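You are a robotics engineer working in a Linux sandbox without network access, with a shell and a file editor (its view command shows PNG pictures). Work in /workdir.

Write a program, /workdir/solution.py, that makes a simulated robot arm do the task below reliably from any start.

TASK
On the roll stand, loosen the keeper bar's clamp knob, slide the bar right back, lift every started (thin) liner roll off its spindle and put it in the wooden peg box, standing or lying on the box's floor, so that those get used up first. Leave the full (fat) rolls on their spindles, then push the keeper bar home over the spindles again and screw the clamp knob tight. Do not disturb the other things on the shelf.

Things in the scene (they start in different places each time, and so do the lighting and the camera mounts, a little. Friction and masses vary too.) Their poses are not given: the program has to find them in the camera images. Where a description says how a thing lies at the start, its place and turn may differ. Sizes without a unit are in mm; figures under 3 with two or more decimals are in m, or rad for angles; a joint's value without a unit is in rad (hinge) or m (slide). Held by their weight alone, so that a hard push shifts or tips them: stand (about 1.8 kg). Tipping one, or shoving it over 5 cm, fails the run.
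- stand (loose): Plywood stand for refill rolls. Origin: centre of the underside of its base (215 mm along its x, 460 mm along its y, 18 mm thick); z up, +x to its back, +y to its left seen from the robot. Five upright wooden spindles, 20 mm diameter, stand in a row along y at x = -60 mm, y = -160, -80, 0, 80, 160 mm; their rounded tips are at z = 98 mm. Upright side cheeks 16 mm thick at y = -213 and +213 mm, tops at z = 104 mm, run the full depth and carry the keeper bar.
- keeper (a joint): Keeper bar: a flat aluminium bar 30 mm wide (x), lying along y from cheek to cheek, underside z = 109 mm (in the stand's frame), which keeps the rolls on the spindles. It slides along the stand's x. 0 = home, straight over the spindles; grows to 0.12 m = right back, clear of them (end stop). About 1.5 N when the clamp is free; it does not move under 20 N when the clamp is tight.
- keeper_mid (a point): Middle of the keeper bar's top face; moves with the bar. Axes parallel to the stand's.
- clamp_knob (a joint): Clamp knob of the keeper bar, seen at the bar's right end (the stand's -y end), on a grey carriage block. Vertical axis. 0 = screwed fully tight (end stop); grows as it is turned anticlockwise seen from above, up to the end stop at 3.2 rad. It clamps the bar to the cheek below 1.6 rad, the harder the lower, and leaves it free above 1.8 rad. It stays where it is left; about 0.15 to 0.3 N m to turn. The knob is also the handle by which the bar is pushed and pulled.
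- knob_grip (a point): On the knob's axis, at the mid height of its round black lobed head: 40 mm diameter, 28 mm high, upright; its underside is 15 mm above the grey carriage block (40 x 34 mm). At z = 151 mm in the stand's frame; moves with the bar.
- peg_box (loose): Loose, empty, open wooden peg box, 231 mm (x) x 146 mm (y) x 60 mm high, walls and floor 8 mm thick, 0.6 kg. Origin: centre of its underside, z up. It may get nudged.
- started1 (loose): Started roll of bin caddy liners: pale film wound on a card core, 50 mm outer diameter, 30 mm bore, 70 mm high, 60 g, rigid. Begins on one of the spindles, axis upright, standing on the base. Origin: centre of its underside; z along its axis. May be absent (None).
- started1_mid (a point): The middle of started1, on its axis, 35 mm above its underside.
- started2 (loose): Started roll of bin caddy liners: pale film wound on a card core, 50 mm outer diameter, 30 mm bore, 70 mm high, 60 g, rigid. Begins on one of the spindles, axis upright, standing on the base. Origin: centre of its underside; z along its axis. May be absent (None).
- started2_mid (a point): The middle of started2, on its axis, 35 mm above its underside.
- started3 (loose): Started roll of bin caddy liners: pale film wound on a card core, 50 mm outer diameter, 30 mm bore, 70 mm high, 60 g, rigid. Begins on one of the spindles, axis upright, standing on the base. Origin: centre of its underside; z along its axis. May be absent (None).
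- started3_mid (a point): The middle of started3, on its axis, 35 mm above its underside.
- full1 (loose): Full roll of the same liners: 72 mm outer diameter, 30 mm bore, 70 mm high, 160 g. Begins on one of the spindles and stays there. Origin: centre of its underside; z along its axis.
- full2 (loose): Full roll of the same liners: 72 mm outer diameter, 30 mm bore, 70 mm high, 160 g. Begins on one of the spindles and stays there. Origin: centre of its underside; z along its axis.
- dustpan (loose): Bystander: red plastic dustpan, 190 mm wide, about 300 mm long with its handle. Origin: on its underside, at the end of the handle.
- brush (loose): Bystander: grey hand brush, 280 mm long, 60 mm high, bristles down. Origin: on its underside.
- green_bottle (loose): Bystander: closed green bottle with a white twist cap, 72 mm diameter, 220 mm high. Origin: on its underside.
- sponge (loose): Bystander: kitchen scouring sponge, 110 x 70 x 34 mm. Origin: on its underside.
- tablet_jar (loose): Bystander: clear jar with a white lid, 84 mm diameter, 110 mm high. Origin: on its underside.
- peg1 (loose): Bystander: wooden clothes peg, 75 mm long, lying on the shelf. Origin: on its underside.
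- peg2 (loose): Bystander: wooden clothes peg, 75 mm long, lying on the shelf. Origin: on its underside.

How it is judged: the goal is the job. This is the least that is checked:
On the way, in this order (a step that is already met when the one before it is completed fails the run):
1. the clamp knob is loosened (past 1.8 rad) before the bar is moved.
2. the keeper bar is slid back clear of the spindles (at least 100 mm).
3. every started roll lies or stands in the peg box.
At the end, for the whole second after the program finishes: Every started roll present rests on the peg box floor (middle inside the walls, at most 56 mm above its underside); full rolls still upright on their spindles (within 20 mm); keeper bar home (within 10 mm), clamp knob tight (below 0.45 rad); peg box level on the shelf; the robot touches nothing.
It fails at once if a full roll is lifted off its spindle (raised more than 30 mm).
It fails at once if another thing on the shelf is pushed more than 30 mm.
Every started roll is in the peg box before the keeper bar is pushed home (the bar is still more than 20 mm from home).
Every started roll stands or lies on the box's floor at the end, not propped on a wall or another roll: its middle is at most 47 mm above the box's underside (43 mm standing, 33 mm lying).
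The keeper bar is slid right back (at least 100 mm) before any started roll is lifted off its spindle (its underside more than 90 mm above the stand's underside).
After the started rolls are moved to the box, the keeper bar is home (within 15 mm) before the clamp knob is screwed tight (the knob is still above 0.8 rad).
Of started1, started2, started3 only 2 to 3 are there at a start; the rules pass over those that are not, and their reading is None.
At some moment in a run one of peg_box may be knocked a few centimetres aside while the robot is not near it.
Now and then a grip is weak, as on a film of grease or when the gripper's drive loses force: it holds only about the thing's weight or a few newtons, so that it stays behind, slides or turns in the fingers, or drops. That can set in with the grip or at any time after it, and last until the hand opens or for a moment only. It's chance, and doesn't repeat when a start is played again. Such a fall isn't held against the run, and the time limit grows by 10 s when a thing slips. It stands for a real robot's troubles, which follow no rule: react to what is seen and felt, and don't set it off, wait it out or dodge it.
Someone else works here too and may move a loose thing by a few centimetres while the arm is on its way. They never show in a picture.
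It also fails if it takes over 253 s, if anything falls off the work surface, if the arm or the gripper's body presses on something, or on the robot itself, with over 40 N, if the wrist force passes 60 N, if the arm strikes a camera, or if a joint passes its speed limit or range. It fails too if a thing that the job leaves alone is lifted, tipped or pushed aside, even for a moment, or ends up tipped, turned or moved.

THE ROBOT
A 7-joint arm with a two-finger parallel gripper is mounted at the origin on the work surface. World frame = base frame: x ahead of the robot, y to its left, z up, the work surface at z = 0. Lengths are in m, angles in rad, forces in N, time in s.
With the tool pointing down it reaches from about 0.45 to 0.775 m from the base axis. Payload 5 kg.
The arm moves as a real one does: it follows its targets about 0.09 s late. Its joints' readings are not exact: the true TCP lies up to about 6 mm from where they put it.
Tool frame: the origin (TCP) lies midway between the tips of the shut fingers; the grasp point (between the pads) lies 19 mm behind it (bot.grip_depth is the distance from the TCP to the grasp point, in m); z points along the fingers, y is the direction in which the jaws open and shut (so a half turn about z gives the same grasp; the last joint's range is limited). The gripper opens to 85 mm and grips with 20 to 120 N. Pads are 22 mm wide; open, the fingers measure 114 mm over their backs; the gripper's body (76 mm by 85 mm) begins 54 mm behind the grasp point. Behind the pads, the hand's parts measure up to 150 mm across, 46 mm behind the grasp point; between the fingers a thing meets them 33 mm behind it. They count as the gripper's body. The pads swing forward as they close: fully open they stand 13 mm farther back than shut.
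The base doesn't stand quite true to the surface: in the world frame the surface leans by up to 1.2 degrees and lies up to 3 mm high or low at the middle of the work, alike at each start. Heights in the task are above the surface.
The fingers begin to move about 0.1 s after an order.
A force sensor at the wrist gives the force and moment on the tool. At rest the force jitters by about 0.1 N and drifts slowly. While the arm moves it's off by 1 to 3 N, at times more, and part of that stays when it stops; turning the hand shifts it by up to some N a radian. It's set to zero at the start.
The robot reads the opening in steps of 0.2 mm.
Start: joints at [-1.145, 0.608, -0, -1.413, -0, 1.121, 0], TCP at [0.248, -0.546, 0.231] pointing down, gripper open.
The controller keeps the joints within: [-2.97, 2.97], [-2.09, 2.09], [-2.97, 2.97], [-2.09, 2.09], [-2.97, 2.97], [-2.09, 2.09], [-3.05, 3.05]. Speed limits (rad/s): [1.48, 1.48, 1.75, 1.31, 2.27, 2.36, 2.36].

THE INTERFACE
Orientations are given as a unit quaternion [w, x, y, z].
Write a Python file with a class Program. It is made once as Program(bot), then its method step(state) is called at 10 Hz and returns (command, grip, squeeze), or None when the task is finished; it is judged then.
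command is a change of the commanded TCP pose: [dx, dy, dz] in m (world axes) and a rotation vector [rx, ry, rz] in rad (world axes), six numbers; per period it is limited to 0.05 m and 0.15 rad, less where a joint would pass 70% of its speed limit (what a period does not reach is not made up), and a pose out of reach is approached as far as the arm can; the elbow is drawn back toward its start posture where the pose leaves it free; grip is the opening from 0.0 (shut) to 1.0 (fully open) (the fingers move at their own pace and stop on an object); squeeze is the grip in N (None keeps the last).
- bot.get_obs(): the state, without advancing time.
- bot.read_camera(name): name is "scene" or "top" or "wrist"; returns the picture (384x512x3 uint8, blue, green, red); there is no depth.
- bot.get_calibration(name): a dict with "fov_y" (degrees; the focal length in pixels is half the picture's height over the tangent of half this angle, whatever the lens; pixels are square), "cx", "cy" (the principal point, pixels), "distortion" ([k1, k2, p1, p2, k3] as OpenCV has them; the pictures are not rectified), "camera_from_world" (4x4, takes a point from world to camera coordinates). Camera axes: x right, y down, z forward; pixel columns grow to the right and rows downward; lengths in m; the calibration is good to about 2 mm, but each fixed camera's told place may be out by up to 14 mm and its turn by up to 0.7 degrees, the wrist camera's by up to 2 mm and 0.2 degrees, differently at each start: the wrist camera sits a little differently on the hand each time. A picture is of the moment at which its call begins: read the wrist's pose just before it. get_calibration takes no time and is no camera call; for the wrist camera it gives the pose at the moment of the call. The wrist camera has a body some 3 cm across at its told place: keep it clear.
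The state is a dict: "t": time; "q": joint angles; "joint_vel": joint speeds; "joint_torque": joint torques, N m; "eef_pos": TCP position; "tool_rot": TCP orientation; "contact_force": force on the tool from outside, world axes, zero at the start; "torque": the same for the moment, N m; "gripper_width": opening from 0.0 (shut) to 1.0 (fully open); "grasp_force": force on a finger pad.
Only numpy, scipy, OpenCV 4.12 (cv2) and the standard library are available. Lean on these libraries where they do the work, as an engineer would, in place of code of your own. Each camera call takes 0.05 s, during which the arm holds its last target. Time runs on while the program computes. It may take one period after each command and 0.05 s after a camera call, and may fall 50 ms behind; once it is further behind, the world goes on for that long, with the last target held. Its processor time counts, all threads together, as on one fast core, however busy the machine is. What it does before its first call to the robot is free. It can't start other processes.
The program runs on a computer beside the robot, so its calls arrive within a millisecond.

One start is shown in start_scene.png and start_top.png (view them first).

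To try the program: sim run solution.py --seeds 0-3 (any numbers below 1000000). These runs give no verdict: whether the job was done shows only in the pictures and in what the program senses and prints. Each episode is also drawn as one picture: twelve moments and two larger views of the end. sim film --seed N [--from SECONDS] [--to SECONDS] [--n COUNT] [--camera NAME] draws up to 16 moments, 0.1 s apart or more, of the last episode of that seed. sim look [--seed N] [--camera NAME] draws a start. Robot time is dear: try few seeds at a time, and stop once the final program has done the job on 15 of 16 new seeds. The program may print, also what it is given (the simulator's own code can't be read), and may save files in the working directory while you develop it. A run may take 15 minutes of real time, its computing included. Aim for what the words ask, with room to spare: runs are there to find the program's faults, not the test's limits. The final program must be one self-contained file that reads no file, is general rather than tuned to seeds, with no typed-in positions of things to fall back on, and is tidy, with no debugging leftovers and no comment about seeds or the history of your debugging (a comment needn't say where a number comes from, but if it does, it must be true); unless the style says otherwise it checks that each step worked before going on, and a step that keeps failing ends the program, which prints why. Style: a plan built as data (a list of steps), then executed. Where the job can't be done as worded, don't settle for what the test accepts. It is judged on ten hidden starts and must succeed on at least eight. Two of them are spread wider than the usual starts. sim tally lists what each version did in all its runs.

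```bash
cd /workdir; ls -la; sim --help; python3 -V; nproc
```

View /workdir/start_scene.png

View /workdir/start_top.png

```text
total 588
drwxr-xr-x  3 agent agent   4096 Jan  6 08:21 .
drwxr-xr-x 23 root  root    4096 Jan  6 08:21 ..
drwxr-xr-x  2 agent agent   4096 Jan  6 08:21 pics
-rw-r--r--  1 agent agent 293906 Jan  1  1970 start_scene.png
-rw-r--r--  1 agent agent 294575 Jan  1  1970 start_top.png
usage: sim [-h] {run,look,film,tally} ...

positional arguments:
  {run,look,film,tally}

options:
  -h, --help            show this help message and exit
Python 3.13.15
4
```

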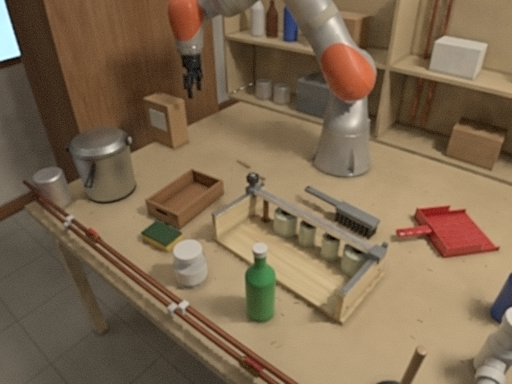

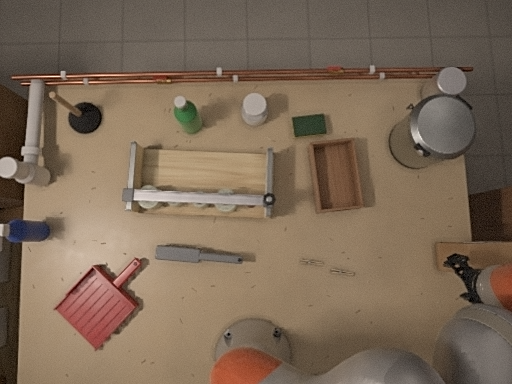

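```bash
cd /workdir; for c in run look film tally; do sim $c -h; done; ls pics; sim look --seed 1; sim look --seed 1 --camera wrist; ls pics
```

```text
usage: sim run [-h] [--seeds SEEDS] [--film] program

positional arguments:
  program

options:
  -h, --help     show this help message and exit
  --seeds SEEDS
  --film
usage: sim look [-h] [--seed SEED] [--camera CAMERA]

options:
  -h, --help       show this help message and exit
  --seed SEED
  --camera CAMERA
usage: sim film [-h] [--seed SEED] [--from START] [--to STOP] [--n N]
                [--camera CAMERA]

options:
  -h, --help       show this help message and exit
  --seed SEED
  --from START
  --to STOP
  --n N
  --camera CAMERA
usage: sim tally [-h] [program]

positional arguments:
  program

options:
  -h, --help  show this help message and exit
picture: /workdir/pics/look_1.png
picture: /workdir/pics/look_2.png
look_1.png
look_2.png
```

```bash
cd /workdir; for s in 2 3 4 5 6 7 8 9 10 11 12 13; do sim look --seed $s --camera top; done; python3 -c "
import cv2,numpy as np
print(cv2.imread('pics/look_1.png').shape)
ims=[cv2.imread(f'pics/look_{i}.png') for i in range(3,15)]
print(ims[0].shape)
cv2.imwrite('m.png',np.vstack([np.hstack(ims[i*3:i*3+3]) for i in range(4)]))"
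```

View /workdir/pics/look_1.png

View /workdir/pics/look_2.png

View /workdir/m.png

```text
picture: /workdir/pics/look_3.png
picture: /workdir/pics/look_4.png
picture: /workdir/pics/look_5.png
picture: /workdir/pics/look_6.png
picture: /workdir/pics/look_7.png
picture: /workdir/pics/look_8.png
picture: /workdir/pics/look_9.png
picture: /workdir/pics/look_10.png
picture: /workdir/pics/look_11.png
picture: /workdir/pics/look_12.png
picture: /workdir/pics/look_13.png
picture: /workdir/pics/look_14.png
(384, 512, 3)
(384, 512, 3)
```

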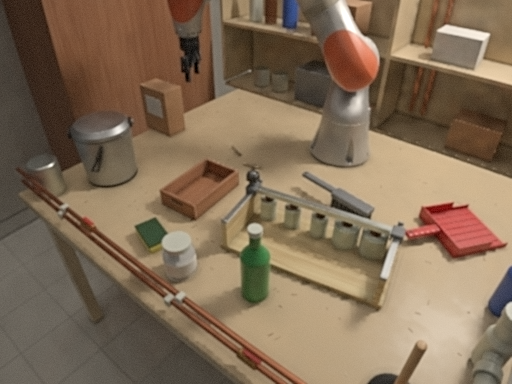

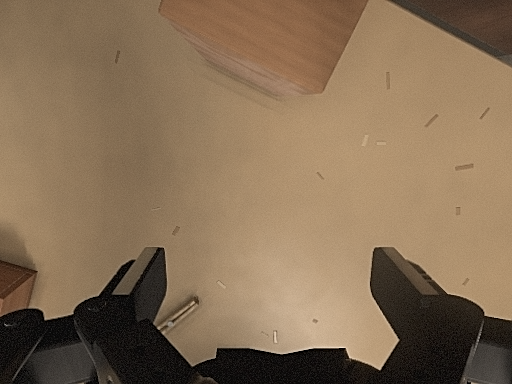

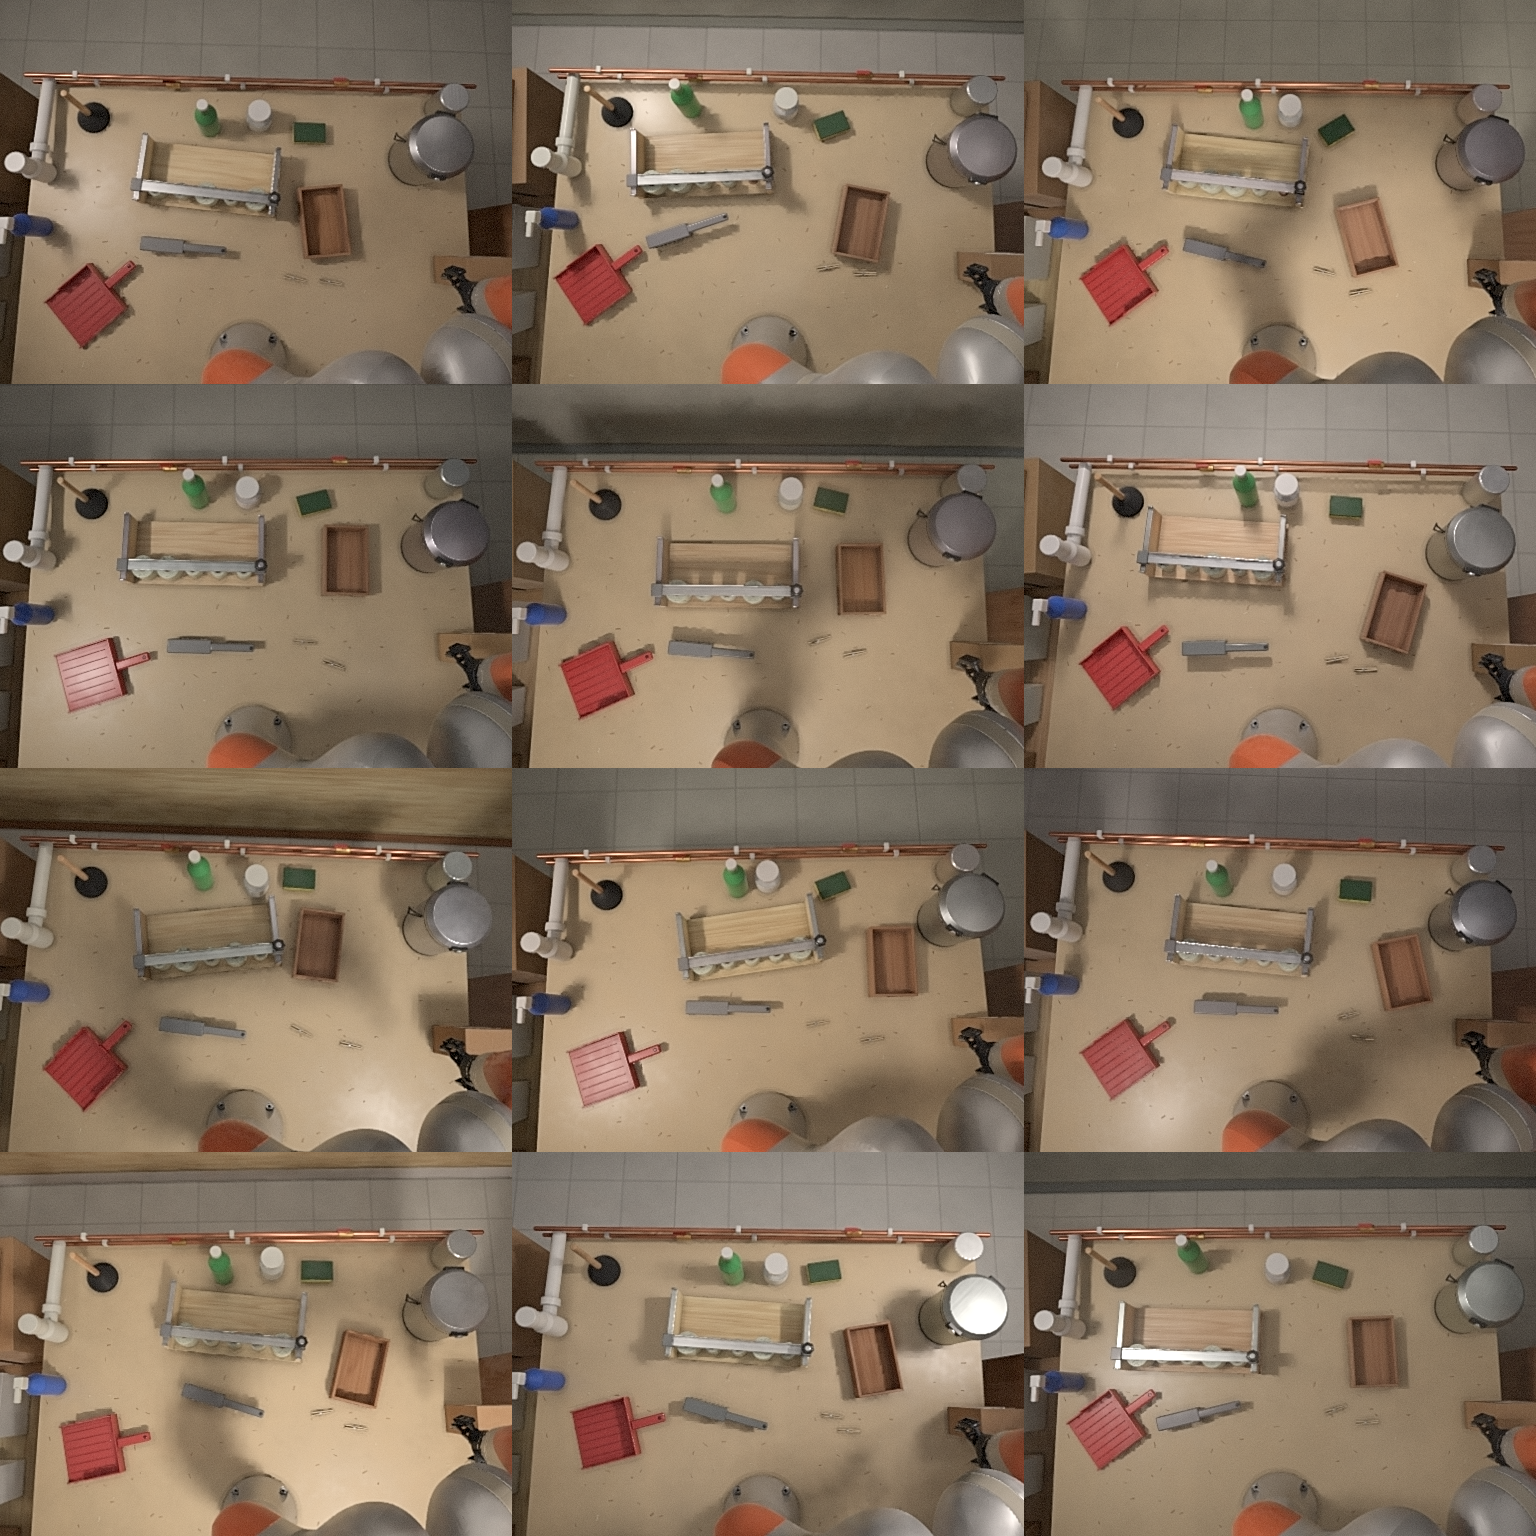

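```bash
cd /workdir; mkdir -p d; cat > probe.py <<'E'
import numpy as np, cv2, pickle, time
from scipy.spatial.transform import Rotation as R
np.set_printoptions(precision=4,suppress=True,linewidth=150)
def rot(s): 
    q=s['tool_rot']; return R.from_quat([q[1],q[2],q[3],q[0]])
class Program:
    def __init__(s,bot):
        s.bot=bot; s.g=s.run(); s.rec=[]
    def step(s,st):
        s.st=st
        return next(s.g,None)
    def snap(s,n):
        o=s.bot.get_obs(); c=s.bot.get_calibration(n); im=s.bot.read_camera(n)
        s.rec.append((n,o,c,im)); return c
    def move(s,p,r):
        p=np.array(p); dp=p-s.p; dr=(r*s.r.inv()).as_rotvec()
        n=int(max(np.linalg.norm(dp)/.02,np.linalg.norm(dr)/.08)*1.5)+3
        u=np.linspace(0,1,n+1); u=u*u*(3-2*u)
        for d in np.diff(u): yield (np.r_[dp*d,dr*d],1.,None)
        for i in range(5):
            yield (np.zeros(6),1.,None)
            print(i,(s.st['eef_pos']-p)*1000,end='')
        s.p=p;s.r=r
        print('\n',s.st['t'],s.st['q'],s.st['contact_force'],s.st['torque'],(rot(s.st)*r.inv()).as_rotvec())
    def run(s):
        print(s.st,s.bot.grip_depth)
        for n in ('top','scene','wrist'): c=s.snap(n); print(n,c)
        s.p=np.array(s.st['eef_pos']); s.r=rot(s.st)
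        T=np.eye(4);T[:3,:3]=s.r.as_matrix();T[:3,3]=s.p
        print(T); print(np.linalg.inv(T)@np.linalg.inv(c['camera_from_world']))
        r0=R.from_matrix([[-1,0,0],[0,1,0],[0,0,-1]])
        yield from s.move([.3,-.5,.36],s.r)
        for p,y in (([.52,-.3,.33],0),([.55,-.15,.33],0),([.55,0.0,.33],0),([.55,.15,.33],0),([.55,.05,.33],1.57),([.55,-.1,.33],-1.57)):
            yield from s.move(p,R.from_rotvec([0,0,y])*r0)
            s.snap('wrist')
        s.snap('top');s.snap('scene')
        pickle.dump(s.rec,open('d/probe_%d.pkl'%time.time(),'wb'))
E
sim run probe.py --seeds 1; ls d
```

```text
seed 1: ran (24.15 s)
  peaks (forces smoothed over 0.04 s; joint_speed as a share of its limit): {'wrist_N': 1.64, 'joint_speed': 0.7}
  printed:
    {'t': 0.0, 'q': array([-1.145 ,  0.6078,  0.    , -1.4132,  0.    ,  1.1206, -0.    ]), 'joint_vel': array([-0.0027, -0.0006,  0.0036,  0.0019,  0.002 ,  0.0017,  0.0017]), 'joint_torque': array([ -1.0082, -58.2884,  -0.9721,  23.9386,  -0.6813,  -0.0103,   0.0063]), 'eef_pos': array([ 0.2478, -0.5464,  0.2313]), 'tool_rot': array([-0.    ,  0.8405, -0.5417, -0.    ]), 'contact_force': array([0., 0., 0.]), 'torque': array([ 0.0066, -0.0152,  0.0045]), 'grasp_force': 0.0, 'gripper_width': 1.0009953161592504} 0.0187
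    top {'fov_y': 54.309508566999845, 'cx': 261.08573802787674, 'cy': 194.69923973788914, 'distortion': array([-0.0159,  0.    ,  0.    ,  0.    ,  0.    ]), 'camera_from_world': array([[-0.0195, -0.9996, -0.0219,  0.0012],
           [-0.9878,  0.0227, -0.1542,  0.5294],
           [ 0.1547,  0.0186, -0.9878,  1.1898],
           [ 0.    ,  0.    ,  0.    ,  1.    ]])}
    scene {'fov_y': 54.513063725673014, 'cx': 258.2837259855466, 'cy': 190.64814468795612, 'distortion': array([-0.0946,  0.    ,  0.    ,  0.    ,  0.    ]), 'camera_from_world': array([[-0.617 ,  0.7869,  0.0107,  0.3292],
           [ 0.4844,  0.3905, -0.7828, -0.1775],
           [-0.6202, -0.4779, -0.6221,  1.482 ],
           [ 0.    ,  0.    ,  0.    ,  1.    ]])}
    wrist {'fov_y': 58.74716225458733, 'cx': 250.6345250264388, 'cy': 191.3955895693904, 'distortion': array([0.0257, 0.    , 0.    , 0.    , 0.    ]), 'camera_from_world': array([[-0.9105, -0.4136,  0.0002,  0.0085],
           [-0.3984,  0.8771,  0.2684,  0.5417],
           [-0.1112,  0.2443, -0.9633,  0.5393],
           [ 0.    ,  0.    ,  0.    ,  1.    ]])}
    [[ 0.413  -0.9107 -0.      0.2478]
     [-0.9107 -0.413   0.     -0.5464]
     [-0.     -0.     -1.      0.2313]
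     [ 0.      0.      0.      1.    ]]
    [[ 0.0006 -0.9633 -0.2684  0.0666]
     [ 1.      0.0005  0.0004 -0.009 ]
     [-0.0002 -0.2684  0.9633 -0.1428]
     [ 0.      0.      0.      1.    ]]
    0 [-0.0504 -0.1207 -0.1657]1 [ 0.0135 -0.0104  0.0014]2 [ 0.004  -0.0007  0.0016]3 [ 0.0007 -0.0002 -0.0006]4 [0.0021 0.0007 0.0014]
     1.95 [-1.0386  0.47    0.0125 -1.2896 -0.0058  1.382   0.1186] [ 0.3035  0.2447 -0.1271] [ 0.0006 -0.0212  0.0397] [-0. -0. -0.]
    0 [-0.0291 -0.0232 -0.0028]1 [ 0.0083 -0.002  -0.0029]2 [-0.0005 -0.     -0.0011]3 [-0.0018 -0.0018 -0.001 ]4 [ 0.0005 -0.0001 -0.0004]
     6.45 [-0.4504  0.5296 -0.1143 -1.2793  0.0593  1.336   2.5786] [-1.1752  0.4143  0.0039] [ 0.0047  0.0247 -0.0091] [0. 0. 0.]
    0 [-0.0236 -0.1506  0.0045]1 [0.0022 0.0056 0.0025]2 [-0.0121 -0.0415  0.0001]3 [-0.001  -0.0047  0.0014]4 [-0.0004  0.0008  0.0014]
     8.4 [-0.2451  0.4559 -0.0307 -1.3877  0.014   1.2982  2.8652] [-0.445   0.2626  0.2965] [-0.0001  0.016  -0.001 ] [0. 0. 0.]
    0 [ 0.002  -0.1026 -0.0147]1 [ 0.0001  0.0329 -0.0051]2 [-0.0026 -0.0033 -0.0013]3 [ 0.0001  0.0012 -0.0001]4 [-0.0006 -0.0003 -0.0013]
     10.35 [ 0.2136  0.4223 -0.2977 -1.4554  0.1257  1.2826  3.0463] [-1.1623  0.1394 -0.1398] [0.001  0.0108 0.0109] [-0.  0. -0.]
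    0 [-0.0149 -0.1326 -0.0571]1 [-0.0064  0.0125 -0.0203]2 [-0.0048 -0.0082 -0.0057]3 [0.0006 0.0011 0.0001]4 [-0.0006 -0.0009  0.0004]
     12.3 [ 0.8662  0.6207 -0.9585 -1.3877  0.5051  1.3892  3.0497] [-0.7207  0.4487  0.0561] [ 0.0172  0.0062 -0.0118] [-0.  0. -0.]
    0 [0.0009 0.0132 0.0005]1 [ 0.0003 -0.0054 -0.0007]2 [-0.0021 -0.0015 -0.003 ]3 [-0.0007 -0.0006 -0.0013]4 [-0.0012 -0.0016 -0.0019]
     16.05 [ 0.2392  0.4208 -0.2073 -1.4479  0.0878  1.2819  1.596 ] [-0.291   0.1875 -0.2142] [ 0.0159  0.0062 -0.0161] [-0.  0. -0.]
    0 [-111.2817  -57.4079  -20.3707]1 [-111.3388  -57.44    -20.3782]2 [-111.3437  -57.4419  -20.38  ]3 [-111.3442  -57.4402  -20.3793]4 [-111.3436  -57.4416  -20.3793]
     22.7 [ 0.4548  1.4532 -2.1356 -1.7644  1.3528  2.0934  3.0533] [-0.5441  0.9997  0.1829] [0.027  0.0167 0.0127] [ 0.0012 -0.0309  0.2642]
seed 1 drawn, picture: /workdir/pics/film_1_1.png
1 run
probe_1799223841.pkl
```

```bash
cd /workdir; python3 -c "
import cv2,numpy as np,pickle,glob
r=pickle.load(open(glob.glob('d/probe*')[0],'rb'))
ims=[cv2.resize(x[3],None,fx=1.5,fy=1.5,interpolation=cv2.INTER_CUBIC) for x in r[3:9]]
cv2.imwrite('m.png',np.vstack([np.hstack(ims[i*2:i*2+2]) for i in range(3)]))
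cv2.imwrite('m2.png',cv2.resize(r[0][3][100:290,100:420],None,fx=4,fy=4,interpolation=cv2.INTER_CUBIC))"
```

View /workdir/m.png

View /workdir/m2.png

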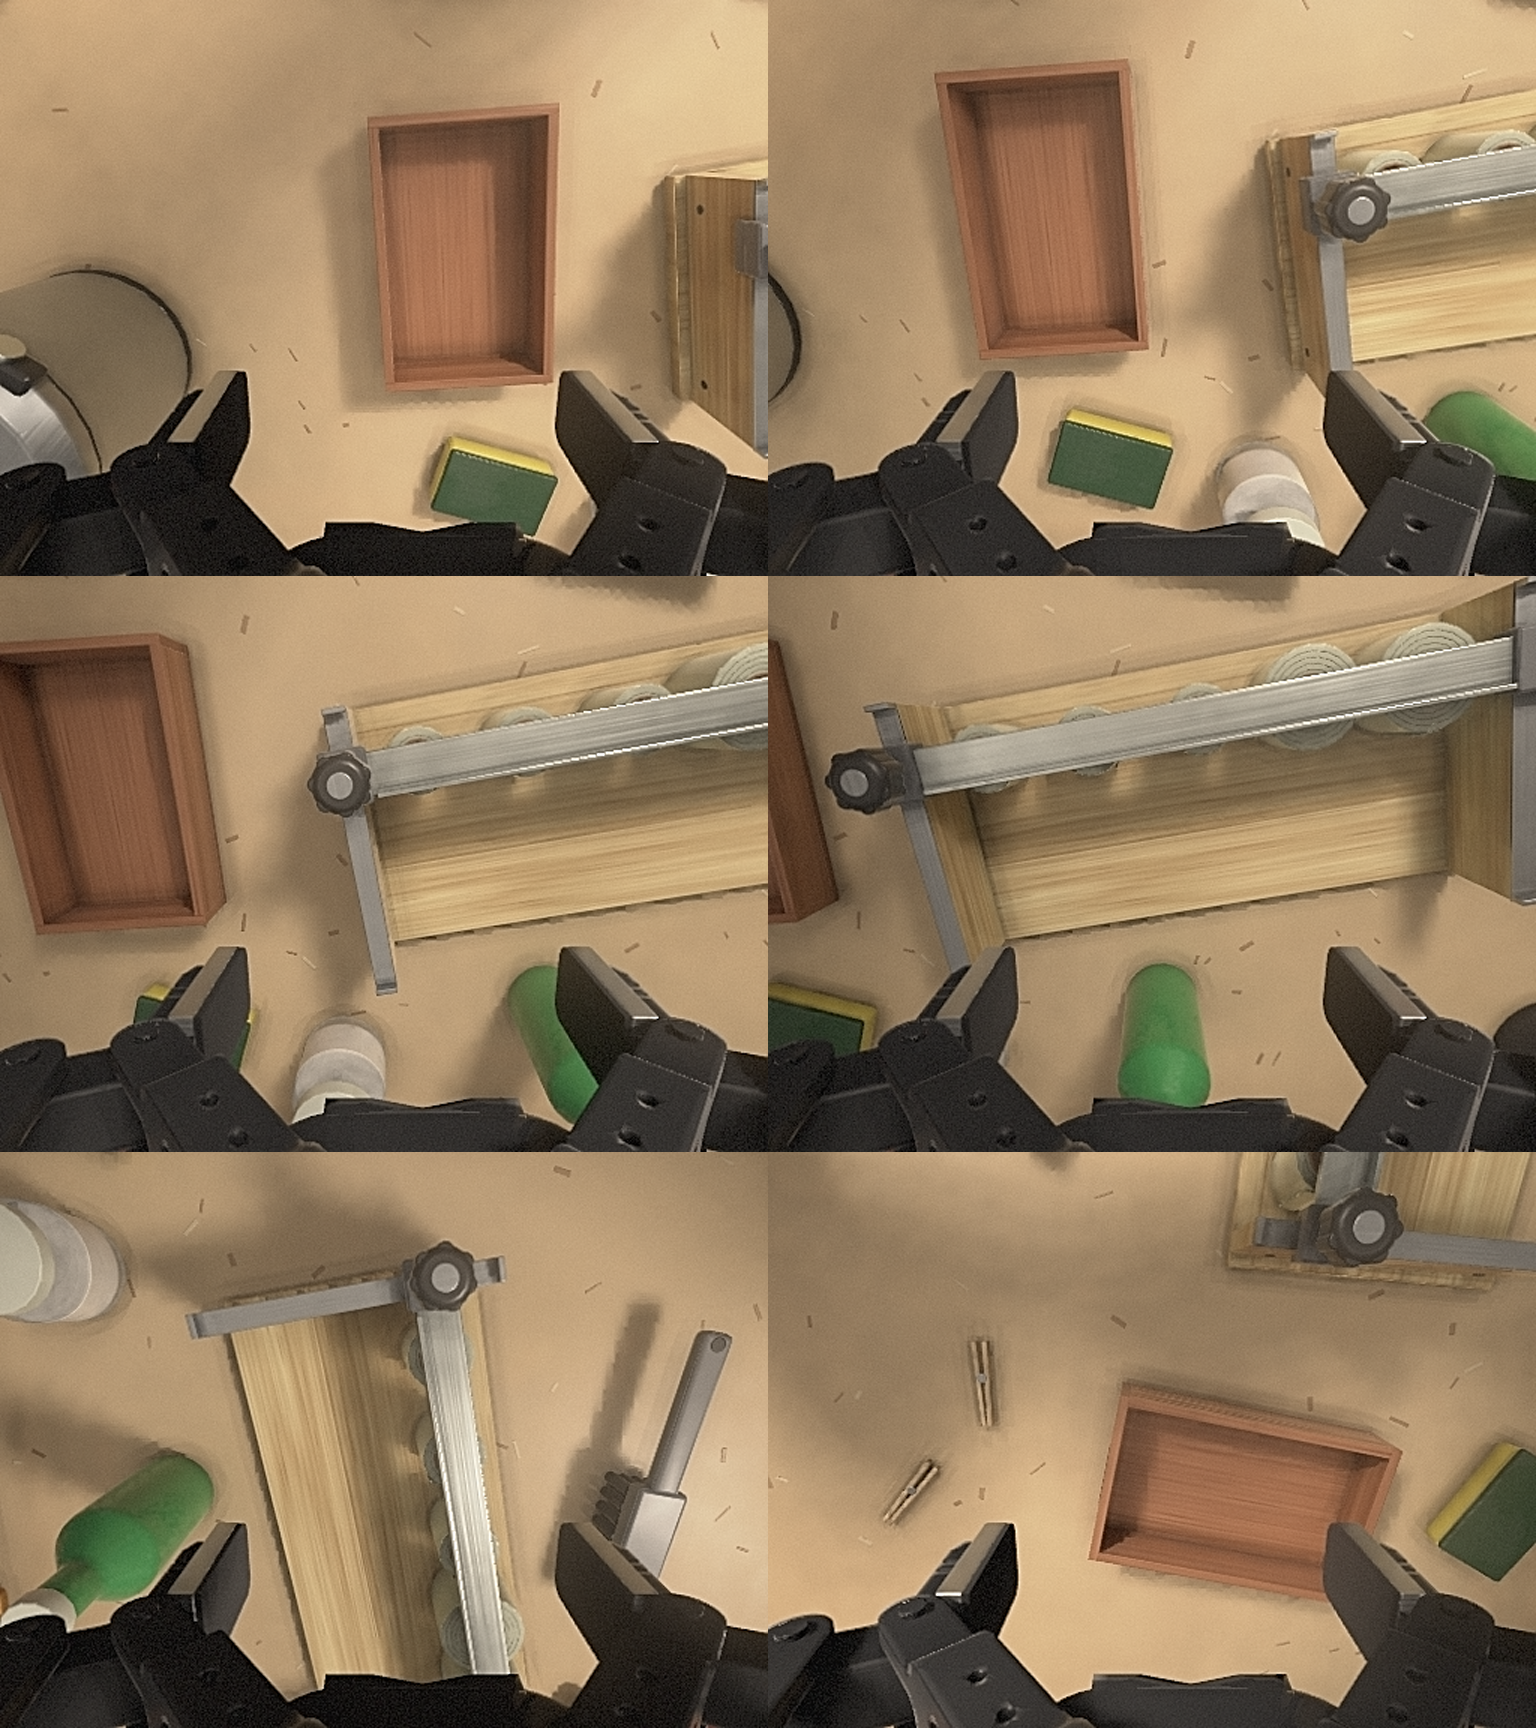

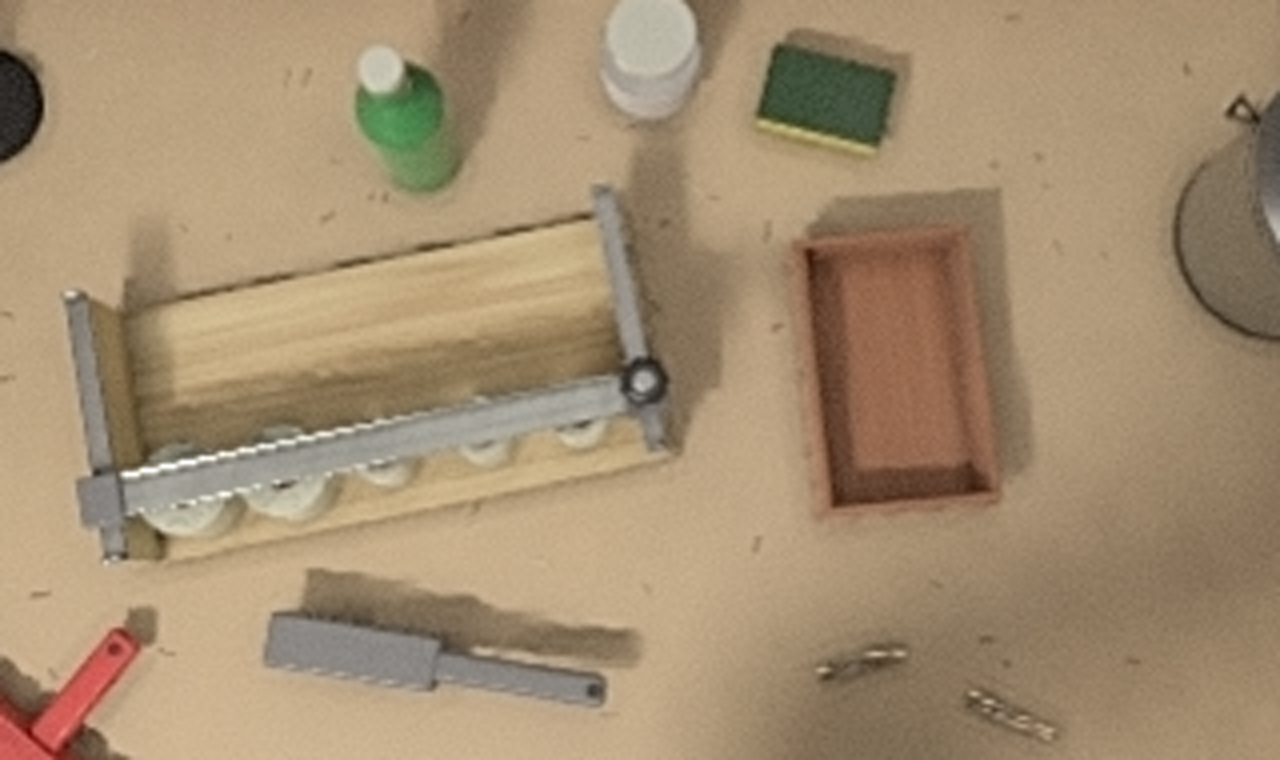

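```bash
cd /workdir; cat > feat.py <<'E'
import cv2,numpy as np,pickle,glob
r=pickle.load(open(glob.glob('d/probe*')[0],'rb'))
def f(im):
    g=np.log(cv2.GaussianBlur(im.astype(np.float32),(0,0),1)+8)
    a=g[...,2]-g[...,1]; b=g[...,1]-g[...,0]
    c=lambda x,lo,hi:cv2.applyColorMap(np.clip((x-lo)/(hi-lo)*255,0,255).astype(np.uint8),cv2.COLORMAP_TURBO)
    return np.hstack([im,c(a,-.1,.6),c(b,-.1,.6)])
ims=[r[0][3],r[6][3],r[4][3],cv2.imread('pics/look_14.png'),cv2.imread('pics/look_5.png')]
cv2.imwrite('m.png',np.vstack([f(i) for i in ims]))
E
python3 feat.py
```

View /workdir/m.png

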